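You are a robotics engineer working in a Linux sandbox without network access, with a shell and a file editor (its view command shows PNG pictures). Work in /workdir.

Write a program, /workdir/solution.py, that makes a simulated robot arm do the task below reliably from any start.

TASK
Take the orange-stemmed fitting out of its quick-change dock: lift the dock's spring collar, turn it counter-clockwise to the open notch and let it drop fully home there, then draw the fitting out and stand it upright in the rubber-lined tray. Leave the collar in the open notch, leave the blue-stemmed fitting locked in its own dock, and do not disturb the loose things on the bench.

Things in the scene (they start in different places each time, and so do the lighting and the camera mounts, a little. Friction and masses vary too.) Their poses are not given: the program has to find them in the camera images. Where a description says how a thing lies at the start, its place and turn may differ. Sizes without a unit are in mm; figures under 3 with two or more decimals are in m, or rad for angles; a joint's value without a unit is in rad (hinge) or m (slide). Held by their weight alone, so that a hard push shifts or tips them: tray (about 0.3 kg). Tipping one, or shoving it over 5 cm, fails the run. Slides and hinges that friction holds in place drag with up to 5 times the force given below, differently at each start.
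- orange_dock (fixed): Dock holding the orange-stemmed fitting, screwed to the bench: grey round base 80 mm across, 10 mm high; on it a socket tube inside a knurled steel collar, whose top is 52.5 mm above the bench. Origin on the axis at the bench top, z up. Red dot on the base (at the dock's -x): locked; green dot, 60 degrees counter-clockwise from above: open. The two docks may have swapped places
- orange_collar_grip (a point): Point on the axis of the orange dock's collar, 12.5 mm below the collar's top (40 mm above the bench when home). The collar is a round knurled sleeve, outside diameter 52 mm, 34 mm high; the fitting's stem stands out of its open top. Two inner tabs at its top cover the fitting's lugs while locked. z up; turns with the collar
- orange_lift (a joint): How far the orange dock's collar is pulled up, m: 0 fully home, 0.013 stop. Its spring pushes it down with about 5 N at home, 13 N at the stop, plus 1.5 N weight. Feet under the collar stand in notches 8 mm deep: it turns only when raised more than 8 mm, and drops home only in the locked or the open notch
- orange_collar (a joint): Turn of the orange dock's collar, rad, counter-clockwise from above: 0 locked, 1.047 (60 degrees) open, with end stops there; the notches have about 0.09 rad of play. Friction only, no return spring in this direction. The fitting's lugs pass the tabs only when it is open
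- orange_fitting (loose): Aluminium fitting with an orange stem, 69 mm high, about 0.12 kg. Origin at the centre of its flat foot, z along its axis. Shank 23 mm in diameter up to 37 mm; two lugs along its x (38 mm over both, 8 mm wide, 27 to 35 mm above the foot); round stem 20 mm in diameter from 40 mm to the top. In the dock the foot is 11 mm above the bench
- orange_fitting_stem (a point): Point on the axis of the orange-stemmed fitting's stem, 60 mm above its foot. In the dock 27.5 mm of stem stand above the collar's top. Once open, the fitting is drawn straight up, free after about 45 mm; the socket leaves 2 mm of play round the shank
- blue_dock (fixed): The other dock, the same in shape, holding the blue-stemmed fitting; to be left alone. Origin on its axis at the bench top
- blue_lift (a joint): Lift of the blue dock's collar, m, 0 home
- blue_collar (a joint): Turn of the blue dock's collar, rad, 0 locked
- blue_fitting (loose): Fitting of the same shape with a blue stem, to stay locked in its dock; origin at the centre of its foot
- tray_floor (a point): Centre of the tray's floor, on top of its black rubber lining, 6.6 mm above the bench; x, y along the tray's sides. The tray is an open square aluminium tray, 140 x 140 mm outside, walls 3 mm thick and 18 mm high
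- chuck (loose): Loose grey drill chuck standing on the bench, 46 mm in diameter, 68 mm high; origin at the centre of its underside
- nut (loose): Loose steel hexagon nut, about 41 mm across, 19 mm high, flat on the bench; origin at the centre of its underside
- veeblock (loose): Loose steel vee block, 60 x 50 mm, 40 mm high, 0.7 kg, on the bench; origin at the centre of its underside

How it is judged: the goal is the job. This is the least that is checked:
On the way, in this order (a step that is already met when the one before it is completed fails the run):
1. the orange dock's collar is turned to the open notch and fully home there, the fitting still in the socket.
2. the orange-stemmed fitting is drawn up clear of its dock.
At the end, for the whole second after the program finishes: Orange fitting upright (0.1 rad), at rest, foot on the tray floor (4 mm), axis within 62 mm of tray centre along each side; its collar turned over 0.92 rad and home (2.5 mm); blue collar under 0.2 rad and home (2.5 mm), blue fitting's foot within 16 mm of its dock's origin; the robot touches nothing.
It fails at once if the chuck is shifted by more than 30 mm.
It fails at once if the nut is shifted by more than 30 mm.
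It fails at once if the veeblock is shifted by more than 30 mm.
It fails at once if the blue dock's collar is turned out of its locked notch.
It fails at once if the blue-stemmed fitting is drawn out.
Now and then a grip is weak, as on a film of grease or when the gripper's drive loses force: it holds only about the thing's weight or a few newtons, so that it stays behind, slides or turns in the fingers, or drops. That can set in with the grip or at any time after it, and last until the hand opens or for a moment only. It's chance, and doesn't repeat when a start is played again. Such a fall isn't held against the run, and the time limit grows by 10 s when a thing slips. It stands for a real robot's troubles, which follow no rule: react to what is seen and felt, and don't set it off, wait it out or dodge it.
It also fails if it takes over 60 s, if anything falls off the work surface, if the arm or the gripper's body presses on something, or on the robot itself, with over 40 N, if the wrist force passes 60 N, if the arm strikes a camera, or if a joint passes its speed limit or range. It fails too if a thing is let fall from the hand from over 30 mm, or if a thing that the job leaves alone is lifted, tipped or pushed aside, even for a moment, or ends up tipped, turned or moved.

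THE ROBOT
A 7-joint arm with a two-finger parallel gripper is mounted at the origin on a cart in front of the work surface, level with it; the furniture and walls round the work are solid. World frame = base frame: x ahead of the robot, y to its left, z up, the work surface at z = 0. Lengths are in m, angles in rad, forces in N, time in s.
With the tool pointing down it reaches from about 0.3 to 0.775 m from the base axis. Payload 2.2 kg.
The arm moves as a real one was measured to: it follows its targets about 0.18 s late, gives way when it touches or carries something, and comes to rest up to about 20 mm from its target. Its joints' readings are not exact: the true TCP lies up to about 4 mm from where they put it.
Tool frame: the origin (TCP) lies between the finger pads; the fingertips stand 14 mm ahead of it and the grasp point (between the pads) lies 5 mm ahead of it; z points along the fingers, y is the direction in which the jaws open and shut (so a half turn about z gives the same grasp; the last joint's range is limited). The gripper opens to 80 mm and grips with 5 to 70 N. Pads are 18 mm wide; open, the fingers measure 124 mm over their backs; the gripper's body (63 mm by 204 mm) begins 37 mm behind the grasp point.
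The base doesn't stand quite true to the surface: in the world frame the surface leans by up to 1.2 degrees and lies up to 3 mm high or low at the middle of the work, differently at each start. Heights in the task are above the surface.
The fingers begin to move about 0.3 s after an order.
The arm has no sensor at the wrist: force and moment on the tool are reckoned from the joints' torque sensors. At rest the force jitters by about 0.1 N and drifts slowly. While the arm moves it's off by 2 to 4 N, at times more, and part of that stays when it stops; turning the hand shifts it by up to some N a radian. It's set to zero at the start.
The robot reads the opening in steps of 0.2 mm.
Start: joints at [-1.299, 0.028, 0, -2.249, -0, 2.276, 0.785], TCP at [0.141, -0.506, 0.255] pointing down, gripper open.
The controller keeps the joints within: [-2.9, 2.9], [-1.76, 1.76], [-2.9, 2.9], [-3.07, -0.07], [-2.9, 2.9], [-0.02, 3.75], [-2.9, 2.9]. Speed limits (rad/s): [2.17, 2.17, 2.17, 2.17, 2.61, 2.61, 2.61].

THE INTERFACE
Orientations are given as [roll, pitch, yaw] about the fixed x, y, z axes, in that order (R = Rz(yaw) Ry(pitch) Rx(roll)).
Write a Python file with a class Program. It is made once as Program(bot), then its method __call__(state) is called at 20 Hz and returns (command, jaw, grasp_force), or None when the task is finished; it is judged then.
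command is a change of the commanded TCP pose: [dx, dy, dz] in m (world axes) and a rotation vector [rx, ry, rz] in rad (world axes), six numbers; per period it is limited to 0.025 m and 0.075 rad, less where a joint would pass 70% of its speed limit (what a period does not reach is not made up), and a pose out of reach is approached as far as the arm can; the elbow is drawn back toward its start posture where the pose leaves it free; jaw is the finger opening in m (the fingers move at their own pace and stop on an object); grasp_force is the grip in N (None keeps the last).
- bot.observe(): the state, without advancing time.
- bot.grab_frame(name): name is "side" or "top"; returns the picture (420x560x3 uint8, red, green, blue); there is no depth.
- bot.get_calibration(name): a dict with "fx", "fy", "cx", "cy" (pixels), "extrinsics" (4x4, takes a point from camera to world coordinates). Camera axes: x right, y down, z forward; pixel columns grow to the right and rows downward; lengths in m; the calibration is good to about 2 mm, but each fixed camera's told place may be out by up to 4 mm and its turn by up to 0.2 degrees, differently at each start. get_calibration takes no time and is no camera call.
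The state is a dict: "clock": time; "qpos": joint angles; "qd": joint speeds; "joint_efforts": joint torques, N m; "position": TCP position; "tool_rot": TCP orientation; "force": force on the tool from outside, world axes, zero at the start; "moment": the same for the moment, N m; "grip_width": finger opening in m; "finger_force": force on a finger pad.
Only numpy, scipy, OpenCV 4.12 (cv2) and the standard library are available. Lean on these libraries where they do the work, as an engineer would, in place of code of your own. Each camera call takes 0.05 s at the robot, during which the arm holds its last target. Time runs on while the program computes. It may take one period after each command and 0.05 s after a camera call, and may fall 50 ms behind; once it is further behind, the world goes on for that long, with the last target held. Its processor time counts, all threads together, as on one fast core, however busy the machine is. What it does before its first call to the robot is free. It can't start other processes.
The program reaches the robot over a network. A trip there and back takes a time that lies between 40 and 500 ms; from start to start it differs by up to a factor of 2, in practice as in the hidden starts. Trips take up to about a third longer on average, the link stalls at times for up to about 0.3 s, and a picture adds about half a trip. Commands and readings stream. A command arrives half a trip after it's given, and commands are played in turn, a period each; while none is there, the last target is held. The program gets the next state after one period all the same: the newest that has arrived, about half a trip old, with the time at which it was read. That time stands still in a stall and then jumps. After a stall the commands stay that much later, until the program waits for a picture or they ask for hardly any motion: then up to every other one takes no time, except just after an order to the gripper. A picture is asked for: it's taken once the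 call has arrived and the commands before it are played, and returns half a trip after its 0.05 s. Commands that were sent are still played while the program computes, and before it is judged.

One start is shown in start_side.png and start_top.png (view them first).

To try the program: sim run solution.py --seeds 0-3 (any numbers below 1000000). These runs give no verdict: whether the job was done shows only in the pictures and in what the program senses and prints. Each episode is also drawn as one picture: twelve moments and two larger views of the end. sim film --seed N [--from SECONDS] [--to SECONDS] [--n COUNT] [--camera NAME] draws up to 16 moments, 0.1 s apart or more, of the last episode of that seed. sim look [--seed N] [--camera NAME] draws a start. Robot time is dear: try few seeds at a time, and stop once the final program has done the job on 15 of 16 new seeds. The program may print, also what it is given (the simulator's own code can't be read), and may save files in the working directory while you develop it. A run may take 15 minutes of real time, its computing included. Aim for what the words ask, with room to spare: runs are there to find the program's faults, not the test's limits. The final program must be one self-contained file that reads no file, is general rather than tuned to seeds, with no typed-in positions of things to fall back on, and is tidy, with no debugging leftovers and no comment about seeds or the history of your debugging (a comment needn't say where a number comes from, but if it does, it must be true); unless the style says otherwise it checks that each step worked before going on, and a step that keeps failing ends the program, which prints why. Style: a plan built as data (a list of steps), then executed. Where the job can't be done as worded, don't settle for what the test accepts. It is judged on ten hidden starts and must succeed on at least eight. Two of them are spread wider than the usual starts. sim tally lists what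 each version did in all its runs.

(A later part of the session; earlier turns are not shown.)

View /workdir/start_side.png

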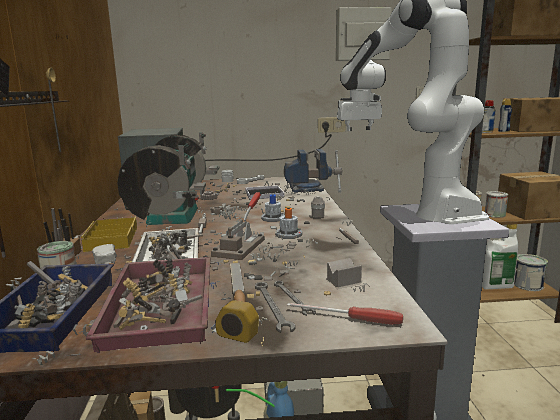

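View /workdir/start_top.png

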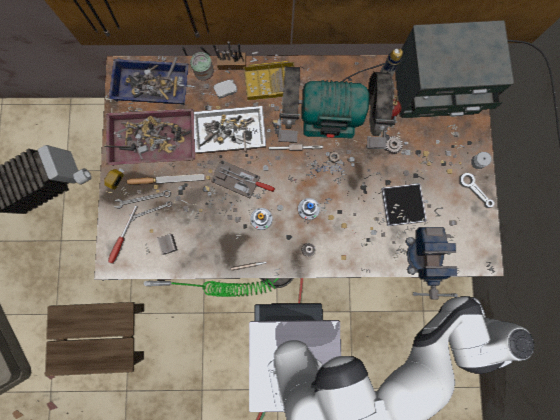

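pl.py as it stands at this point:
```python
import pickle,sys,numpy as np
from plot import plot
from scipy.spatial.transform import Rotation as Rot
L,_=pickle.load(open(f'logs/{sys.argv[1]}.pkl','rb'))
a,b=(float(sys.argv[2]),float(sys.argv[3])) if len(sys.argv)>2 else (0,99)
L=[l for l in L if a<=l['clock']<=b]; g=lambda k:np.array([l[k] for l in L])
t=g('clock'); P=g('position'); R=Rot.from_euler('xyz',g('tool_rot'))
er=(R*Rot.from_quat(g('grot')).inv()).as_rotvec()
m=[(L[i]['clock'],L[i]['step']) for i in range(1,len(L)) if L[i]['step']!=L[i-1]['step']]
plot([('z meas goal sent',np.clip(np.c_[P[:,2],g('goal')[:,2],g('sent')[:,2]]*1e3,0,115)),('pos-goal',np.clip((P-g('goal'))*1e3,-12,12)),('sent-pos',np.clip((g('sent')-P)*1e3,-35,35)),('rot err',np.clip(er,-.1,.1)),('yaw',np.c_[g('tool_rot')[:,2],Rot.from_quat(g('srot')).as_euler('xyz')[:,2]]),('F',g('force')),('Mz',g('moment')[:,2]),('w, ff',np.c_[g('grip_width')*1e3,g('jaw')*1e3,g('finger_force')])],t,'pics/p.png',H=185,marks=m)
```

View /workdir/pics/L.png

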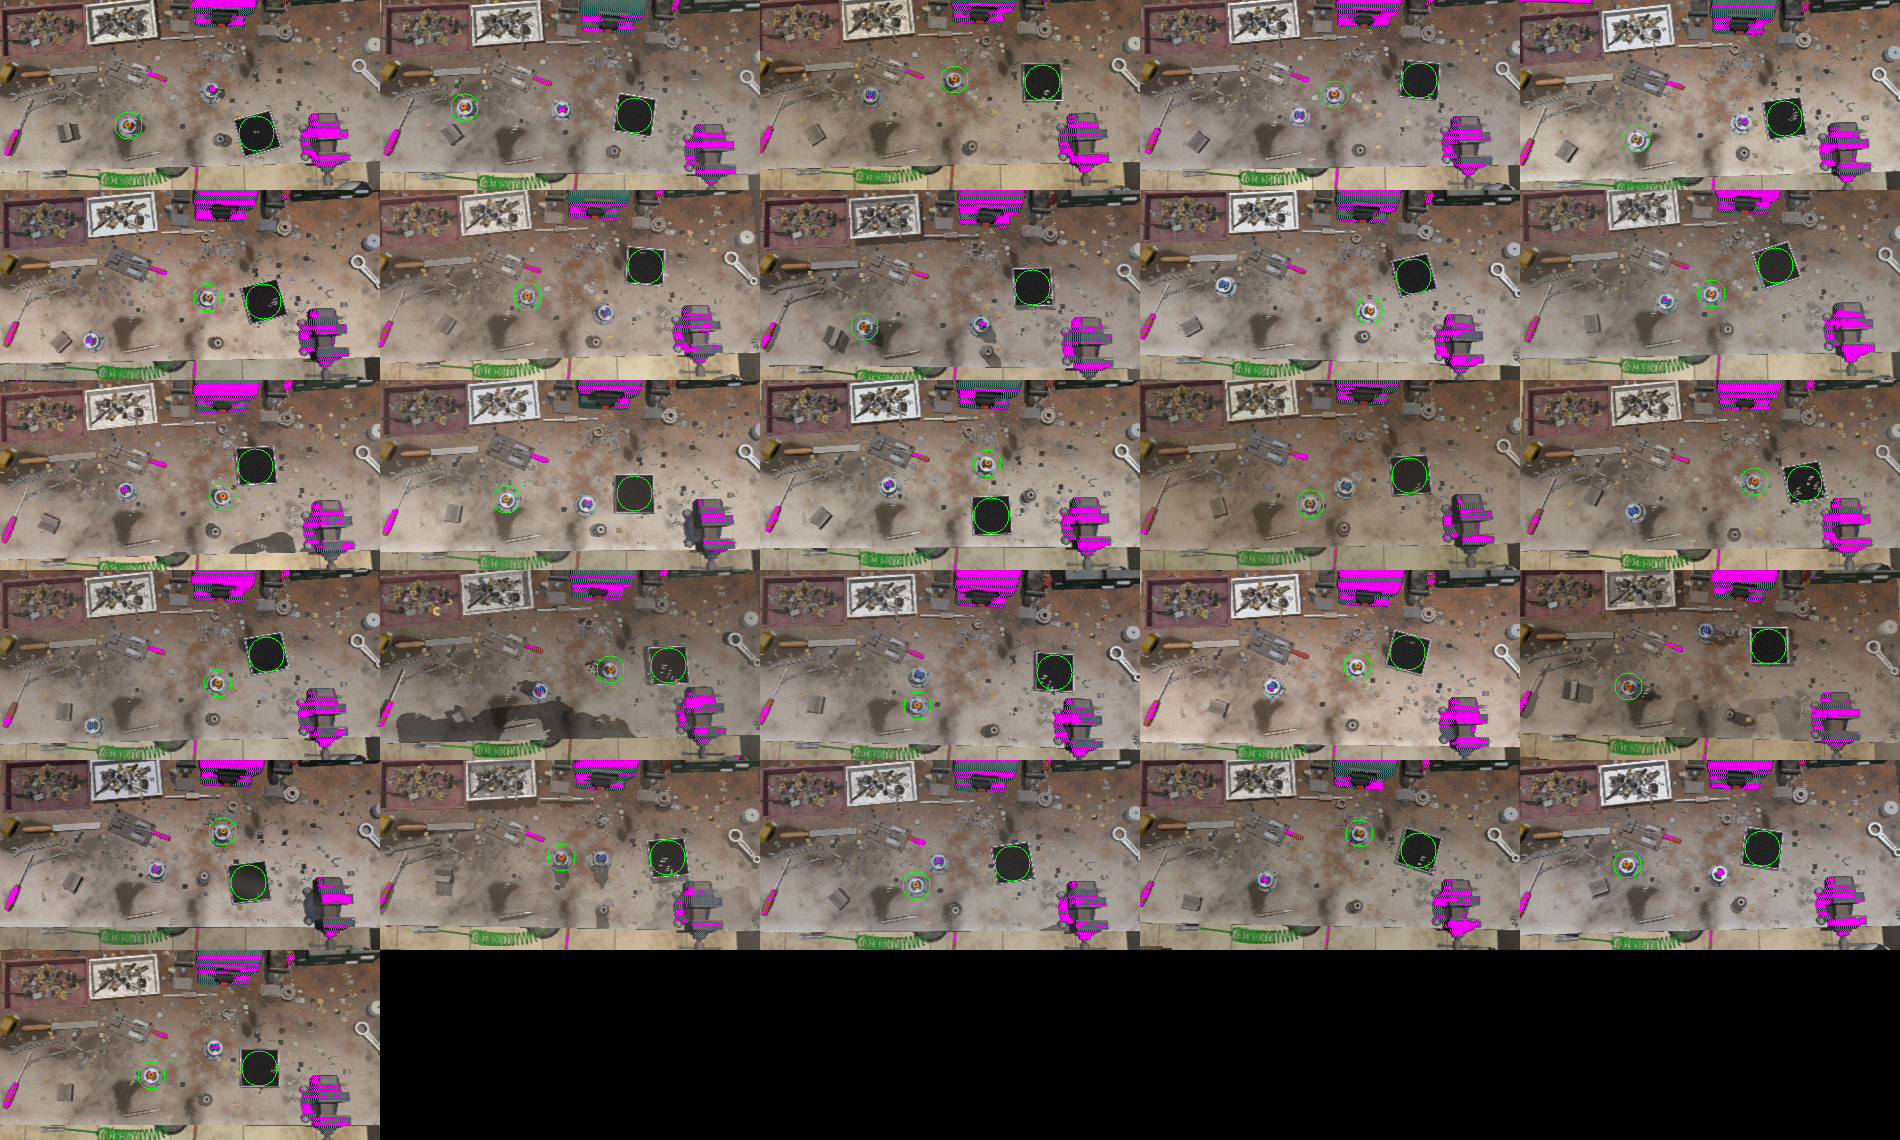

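```bash
cd /workdir; python3 pl.py 1
```

View /workdir/pics/p.png

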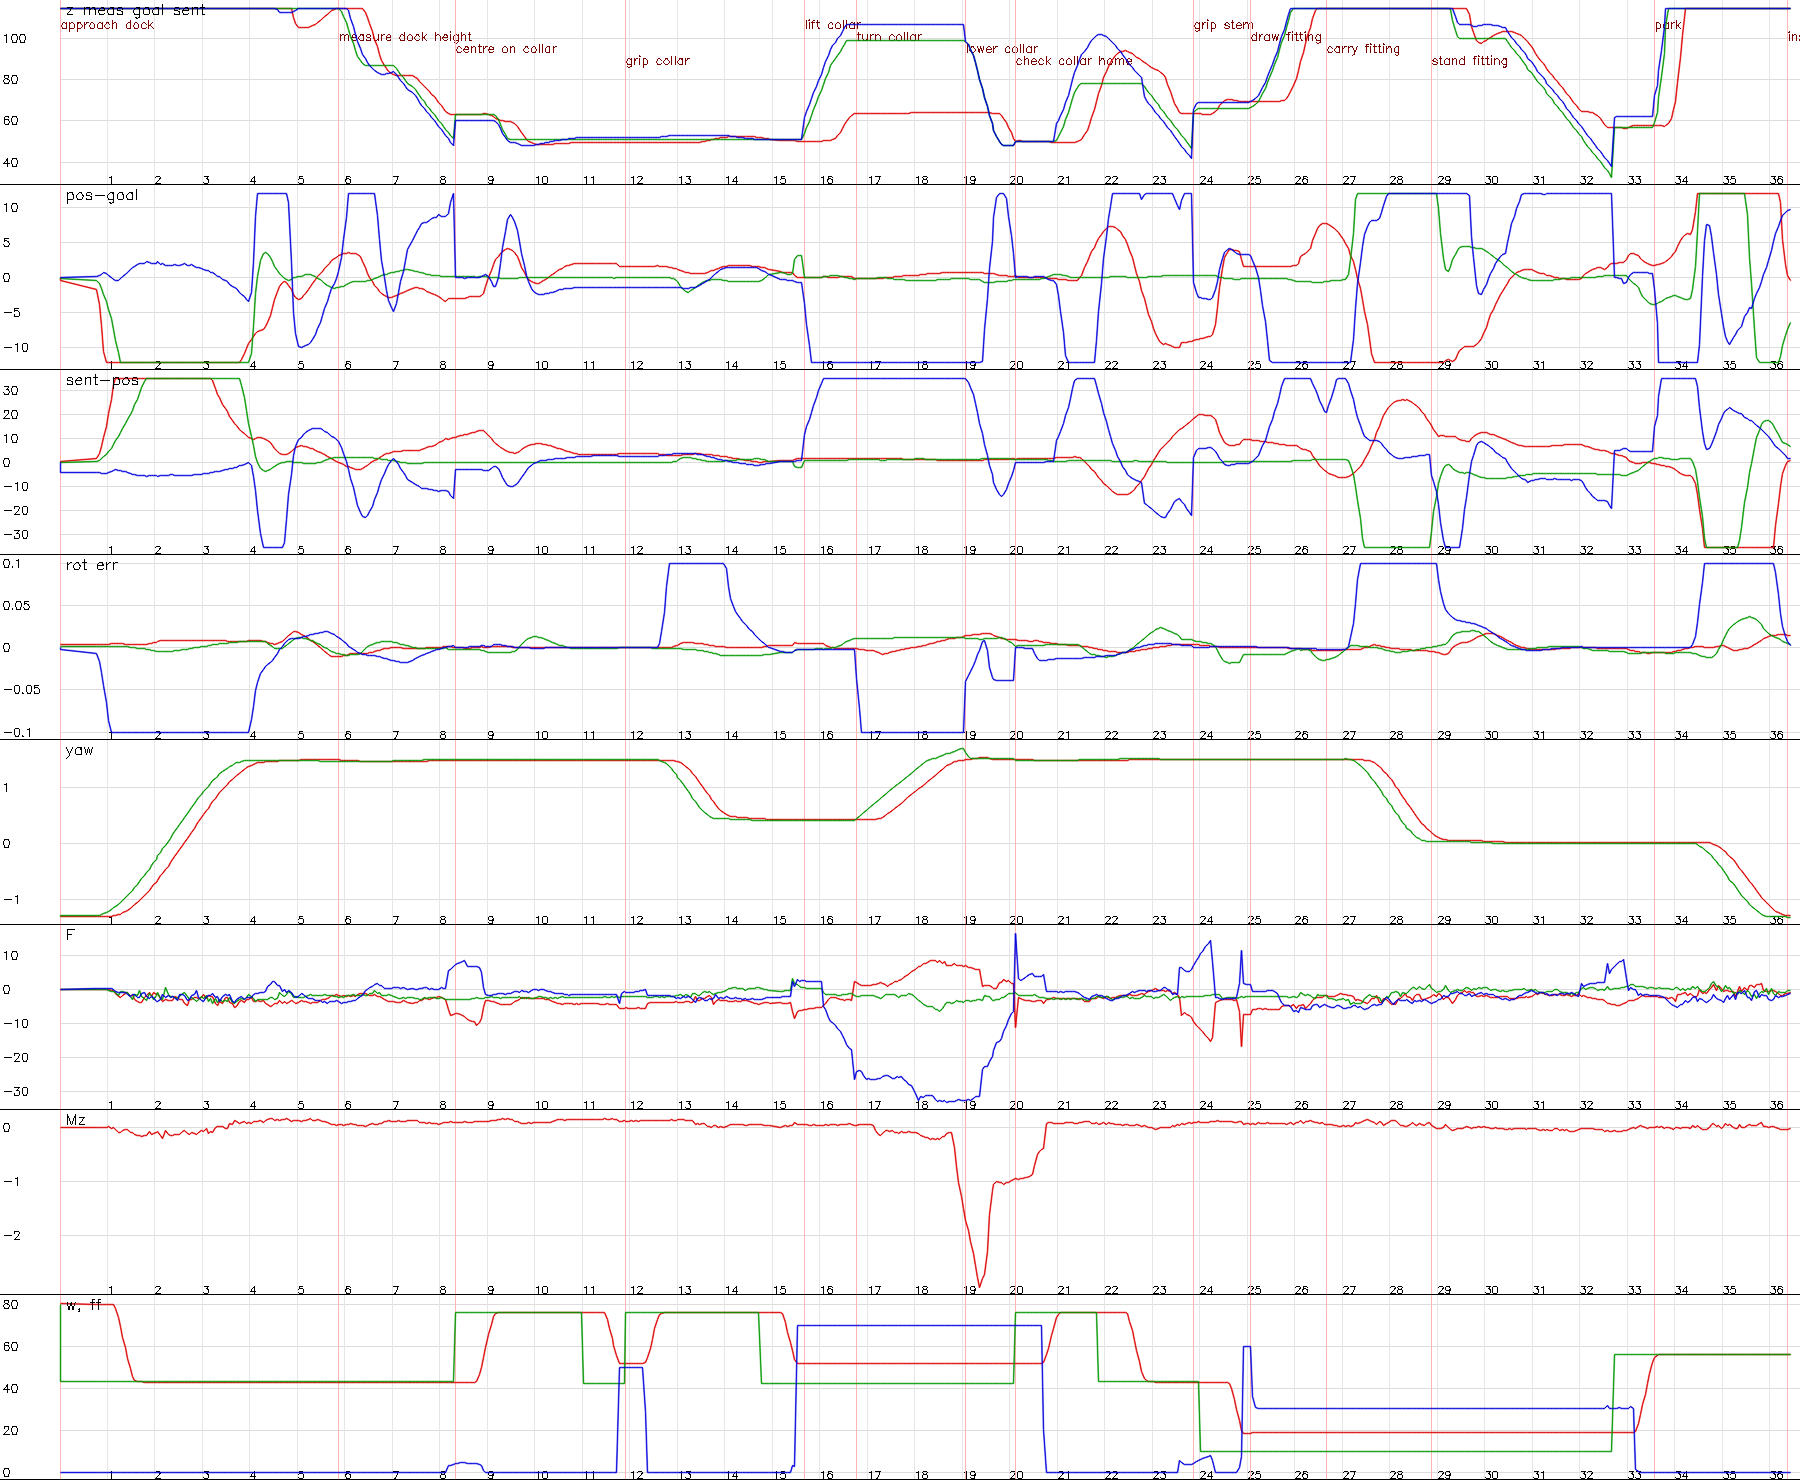

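```bash
cd /workdir; cat > an.py <<'E'
import pickle,sys,numpy as np
np.set_printoptions(precision=1,suppress=True,linewidth=200)
for k in sys.argv[1:]:
    L,_=pickle.load(open(f'logs/{k}.pkl','rb')); g=lambda k:np.array([l[k] for l in L])
    P=g('position');S=g('sent');F=g('force');t=g('clock'); ff=g('finger_force')
    print('log',k,'finger force changes',[(round(float(t[i]),1),round(float(ff[i]))) for i in range(1,len(L)) if abs(ff[i]-ff[i-1])>6])
    for i in range(10,len(L)-5,4):
        v=(P[i+2]-P[i-2])/max(t[i+2]-t[i-2],.01); r=np.r_[P[i,:2]/np.hypot(*P[i,:2]),0]
        if 0.015<abs(v[2])<.12 and P[i,2]<.14 and 'collar'!=L[i]['step'][-6:]:
            e=(S[i-6]-P[i])*1e3
            print(f"  {t[i]:.1f} {L[i]['step']:22s} r={P[i]@r:.2f} z={P[i,2]*1e3:.0f} vz={v[2]*1e3:.0f} vr={v@r*1e3:.0f}  lead r {e@r:.1f} z {e[2]:.1f}  Fz {F[i,2]:.1f}")
E
python3 an.py 1 2 3
```

```text
log 1 finger force changes [(11.8, 50), (12.3, 29), (12.4, 0), (15.5, 70), (20.7, 20), (20.8, 0), (24.9, 60), (25.1, 36), (33.2, 1)]
  5.0 approach dock          r=0.55 z=107 vz=-58 vr=-6  lead r 5.6 z 5.3  Fz -2.4
  5.6 approach dock          r=0.56 z=111 vz=20 vr=8  lead r 3.3 z 8.8  Fz -3.6
  6.4 measure dock height    r=0.56 z=115 vz=-28 vr=-13  lead r -0.7 z -1.1  Fz -1.8
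  6.6 measure dock height    r=0.55 z=104 vz=-72 vr=-11  lead r 0.8 z -5.1  Fz 0.9
  6.8 measure dock height    r=0.55 z=90 vz=-54 vr=-6  lead r 1.8 z -1.0  Fz 1.2
  7.0 measure dock height    r=0.55 z=83 vz=-16 vr=0  lead r 2.6 z 0.6  Fz 0.3
  7.6 measure dock height    r=0.55 z=79 vz=-23 vr=-1  lead r 4.3 z -2.6  Fz 0.1
  7.8 measure dock height    r=0.55 z=74 vz=-25 vr=-3  lead r 5.4 z -2.1  Fz -0.1
  8.0 measure dock height    r=0.55 z=69 vz=-29 vr=-4  lead r 6.7 z -2.9  Fz -0.1
  21.6 check collar home      r=0.56 z=53 vz=40 vr=15  lead r 0.3 z 23.0  Fz -2.5
  21.8 check collar home      r=0.56 z=65 vz=75 vr=13  lead r -2.5 z 24.7  Fz -1.9
  22.0 check collar home      r=0.56 z=81 vz=66 vr=8  lead r -5.4 z 16.7  Fz -2.1
  22.2 check collar home      r=0.56 z=90 vz=31 vr=-1  lead r -8.0 z 11.8  Fz -3.2
  22.8 check collar home      r=0.55 z=89 vz=-17 vr=-24  lead r -6.7 z -0.3  Fz -0.4
  23.2 check collar home      r=0.55 z=84 vz=-20 vr=-7  lead r 0.9 z -13.6  Fz -0.5
  23.4 check collar home      r=0.55 z=75 vz=-60 vr=-2  lead r 3.9 z -10.3  Fz -0.2
  23.6 check collar home      r=0.55 z=64 vz=-24 vr=4  lead r 7.8 z -5.7  Fz 6.4
  24.4 grip stem              r=0.55 z=66 vz=28 vr=47  lead r 15.4 z 3.5  Fz -2.3
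  26.0 draw fitting           r=0.56 z=77 vz=61 vr=2  lead r 7.4 z 20.1  Fz -6.5
  26.2 draw fitting           r=0.56 z=93 vz=85 vr=9  lead r 5.4 z 18.8  Fz -5.5
  26.4 draw fitting           r=0.56 z=110 vz=80 vr=17  lead r 3.4 z 16.4  Fz -4.8
  26.6 draw fitting           r=0.56 z=124 vz=59 vr=3  lead r 1.0 z 13.8  Fz -4.7
  26.8 carry fitting          r=0.56 z=133 vz=33 vr=-5  lead r -0.5 z 12.3  Fz -5.2
  27.0 carry fitting          r=0.56 z=138 vz=30 vr=-10  lead r -2.3 z 12.4  Fz -5.1
  29.8 stand fitting          r=0.69 z=103 vz=-72 vr=3  lead r 9.7 z 3.9  Fz -1.9
  30.8 stand fitting          r=0.70 z=101 vz=-16 vr=4  lead r 8.7 z 2.3  Fz -1.8
  31.0 stand fitting          r=0.70 z=96 vz=-32 vr=-1  lead r 8.6 z 1.5  Fz -0.2
  31.2 stand fitting          r=0.70 z=90 vz=-32 vr=-2  lead r 8.5 z 2.2  Fz -1.0
  31.4 stand fitting          r=0.70 z=84 vz=-29 vr=-2  lead r 8.5 z 2.1  Fz -1.8
  31.6 stand fitting          r=0.70 z=78 vz=-29 vr=-1  lead r 8.6 z 2.1  Fz -1.3
  31.8 stand fitting          r=0.70 z=72 vz=-30 vr=-1  lead r 8.7 z 1.9  Fz -1.1
  32.0 stand fitting          r=0.70 z=66 vz=-21 vr=3  lead r 8.7 z 1.9  Fz -2.1
  32.4 stand fitting          r=0.70 z=62 vz=-21 vr=0  lead r 7.4 z -6.7  Fz 1.9
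  34.0 park                   r=0.70 z=65 vz=100 vr=8  lead r -2.6 z 19.3  Fz -4.8
log 2 finger force changes [(10.9, 11), (11.0, 50), (11.5, 1), (14.2, 37), (14.2, 70), (18.8, 0), (22.6, 14), (22.6, 60), (33.5, 0)]
  5.4 approach dock          r=0.59 z=105 vz=-39 vr=-2  lead r 7.0 z 7.7  Fz 1.7
  6.0 approach dock          r=0.60 z=111 vz=19 vr=7  lead r 3.3 z 9.1  Fz 0.4
  6.8 measure dock height    r=0.60 z=114 vz=-28 vr=-15  lead r -1.0 z -1.4  Fz 1.4
  7.0 measure dock height    r=0.60 z=103 vz=-73 vr=-13  lead r 0.5 z -5.6  Fz 2.7
  7.2 measure dock height    r=0.60 z=89 vz=-56 vr=-6  lead r 1.6 z -1.2  Fz 1.4
  7.4 measure dock height    r=0.59 z=82 vz=-18 vr=-1  lead r 2.7 z 0.8  Fz 2.0
  8.0 measure dock height    r=0.60 z=78 vz=-23 vr=-1  lead r 5.7 z -2.3  Fz 2.9
  8.2 measure dock height    r=0.59 z=72 vz=-34 vr=-4  lead r 7.5 z -1.9  Fz 3.2
  8.4 measure dock height    r=0.59 z=65 vz=-20 vr=3  lead r 9.0 z -1.6  Fz 3.0
  18.4 check collar home      r=0.60 z=52 vz=-16 vr=-0  lead r 8.3 z 4.8  Fz -1.9
  19.6 check collar home      r=0.60 z=56 vz=41 vr=20  lead r 3.1 z 14.1  Fz -0.3
  19.8 check collar home      r=0.61 z=68 vz=70 vr=16  lead r -2.1 z 16.3  Fz -1.5
  20.0 check collar home      r=0.61 z=82 vz=52 vr=3  lead r -5.9 z 10.9  Fz -1.6
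  20.6 check collar home      r=0.60 z=84 vz=-17 vr=-22  lead r -7.7 z 7.0  Fz 0.4
  21.2 check collar home      r=0.59 z=76 vz=-28 vr=-9  lead r 0.3 z -3.4  Fz 0.6
  21.4 check collar home      r=0.59 z=69 vz=-33 vr=2  lead r 2.5 z -3.1  Fz 1.6
  23.4 draw fitting           r=0.60 z=71 vz=23 vr=8  lead r 3.5 z 13.0  Fz -2.0
  23.6 draw fitting           r=0.60 z=80 vz=63 vr=2  lead r 2.4 z 17.0  Fz -2.7
  23.8 draw fitting           r=0.60 z=95 vz=82 vr=3  lead r 1.2 z 15.7  Fz -3.1
  24.0 draw fitting           r=0.60 z=112 vz=76 vr=4  lead r 0.4 z 14.3  Fz -3.3
  24.2 draw fitting           r=0.60 z=125 vz=61 vr=1  lead r 0.0 z 13.6  Fz -2.9
  24.4 carry fitting          r=0.60 z=135 vz=40 vr=-2  lead r -0.2 z 13.0  Fz -3.1
  29.8 stand fitting          r=0.69 z=93 vz=-77 vr=3  lead r 10.4 z 4.7  Fz -2.4
  30.6 stand fitting          r=0.69 z=95 vz=25 vr=8  lead r 1.0 z 14.1  Fz -3.6
  30.8 stand fitting          r=0.70 z=100 vz=21 vr=6  lead r -2.9 z 12.4  Fz -3.4
  31.4 stand fitting          r=0.69 z=103 vz=-17 vr=-18  lead r -5.7 z 6.7  Fz -1.6
  31.6 stand fitting          r=0.68 z=98 vz=-26 vr=-18  lead r -4.0 z 5.7  Fz -0.6
  31.8 stand fitting          r=0.68 z=93 vz=-18 vr=-12  lead r -1.5 z 4.2  Fz -1.2
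  32.0 stand fitting          r=0.68 z=90 vz=-15 vr=-5  lead r 1.3 z 1.1  Fz -0.8
  32.2 stand fitting          r=0.68 z=86 vz=-28 vr=-1  lead r 3.7 z -0.6  Fz -0.9
  32.4 stand fitting          r=0.68 z=80 vz=-34 vr=-3  lead r 6.9 z 0.0  Fz -0.1
  32.6 stand fitting          r=0.68 z=73 vz=-30 vr=0  lead r 10.2 z 0.5  Fz 0.1
  32.8 stand fitting          r=0.68 z=68 vz=-20 vr=14  lead r 11.9 z 0.0  Fz 0.2
  33.4 stand fitting          r=0.69 z=68 vz=20 vr=21  lead r 6.7 z 11.7  Fz -1.4
  34.2 park                   r=0.69 z=71 vz=28 vr=-6  lead r -3.2 z 24.2  Fz -1.1
log 3 finger force changes [(9.8, 6), (9.9, 50), (10.5, 15), (10.5, 0), (14.2, 7), (14.2, 1), (14.3, 70), (19.2, 0), (23.0, 60), (32.0, 0)]
  4.6 approach dock          r=0.49 z=102 vz=-18 vr=1  lead r 7.2 z 6.2  Fz 2.7
  5.2 approach dock          r=0.50 z=108 vz=15 vr=9  lead r 3.1 z 8.3  Fz 0.6
  6.0 measure dock height    r=0.50 z=105 vz=-54 vr=-21  lead r 0.9 z -2.0  Fz 2.8
  6.2 measure dock height    r=0.50 z=93 vz=-60 vr=-11  lead r 3.0 z -2.8  Fz 2.2
  6.4 measure dock height    r=0.50 z=84 vz=-27 vr=0  lead r 3.9 z 0.0  Fz 1.1
  7.0 measure dock height    r=0.50 z=79 vz=-23 vr=0  lead r 5.1 z -1.9  Fz 1.5
  7.2 measure dock height    r=0.50 z=73 vz=-34 vr=-5  lead r 6.4 z -1.9  Fz 1.7
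  19.8 check collar home      r=0.50 z=53 vz=29 vr=15  lead r 0.1 z 15.3  Fz -1.7
  20.0 check collar home      r=0.50 z=63 vz=69 vr=13  lead r -5.2 z 20.6  Fz -3.4
  20.2 check collar home      r=0.51 z=79 vz=75 vr=-3  lead r -8.7 z 16.7  Fz -3.8
  20.4 check collar home      r=0.50 z=90 vz=34 vr=-19  lead r -9.3 z 10.3  Fz -2.9
  21.4 check collar home      r=0.49 z=87 vz=-33 vr=-5  lead r 2.0 z -11.4  Fz -0.3
  21.6 check collar home      r=0.49 z=76 vz=-53 vr=-5  lead r 6.2 z -6.7  Fz 0.6
  21.8 check collar home      r=0.49 z=68 vz=-22 vr=4  lead r 9.9 z -4.0  Fz 0.6
  22.4 grip stem              r=0.49 z=69 vz=29 vr=51  lead r 15.7 z 5.5  Fz -1.6
  23.8 draw fitting           r=0.50 z=77 vz=30 vr=-2  lead r 2.6 z 12.7  Fz -1.7
  24.0 draw fitting           r=0.50 z=86 vz=71 vr=2  lead r 0.6 z 15.8  Fz -2.1
  24.2 draw fitting           r=0.50 z=103 vz=80 vr=4  lead r -1.9 z 13.8  Fz -1.3
  24.4 draw fitting           r=0.50 z=118 vz=70 vr=2  lead r -2.5 z 12.7  Fz -1.8
  24.6 draw fitting           r=0.50 z=131 vz=55 vr=-0  lead r -2.6 z 12.4  Fz -1.5
  28.2 stand fitting          r=0.47 z=108 vz=-61 vr=-6  lead r 8.9 z 1.6  Fz -0.4
  29.8 stand fitting          r=0.49 z=99 vz=-31 vr=-4  lead r 6.1 z -4.3  Fz 0.7
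  30.0 stand fitting          r=0.49 z=92 vz=-33 vr=-5  lead r 5.6 z -3.3  Fz 0.7
  30.2 stand fitting          r=0.48 z=86 vz=-30 vr=-5  lead r 5.1 z -3.3  Fz 0.4
  30.4 stand fitting          r=0.48 z=81 vz=-29 vr=-4  lead r 5.0 z -3.5  Fz 0.9
  30.6 stand fitting          r=0.48 z=74 vz=-30 vr=-4  lead r 5.2 z -3.4  Fz 0.4
  30.6 stand fitting          r=0.48 z=74 vz=-30 vr=-4  lead r 4.9 z -9.4  Fz 0.4
  32.8 park                   r=0.48 z=64 vz=16 vr=9  lead r 4.6 z 21.2  Fz -0.6
  33.0 park                   r=0.49 z=74 vz=102 vr=17  lead r 1.3 z 57.7  Fz -1.8
```

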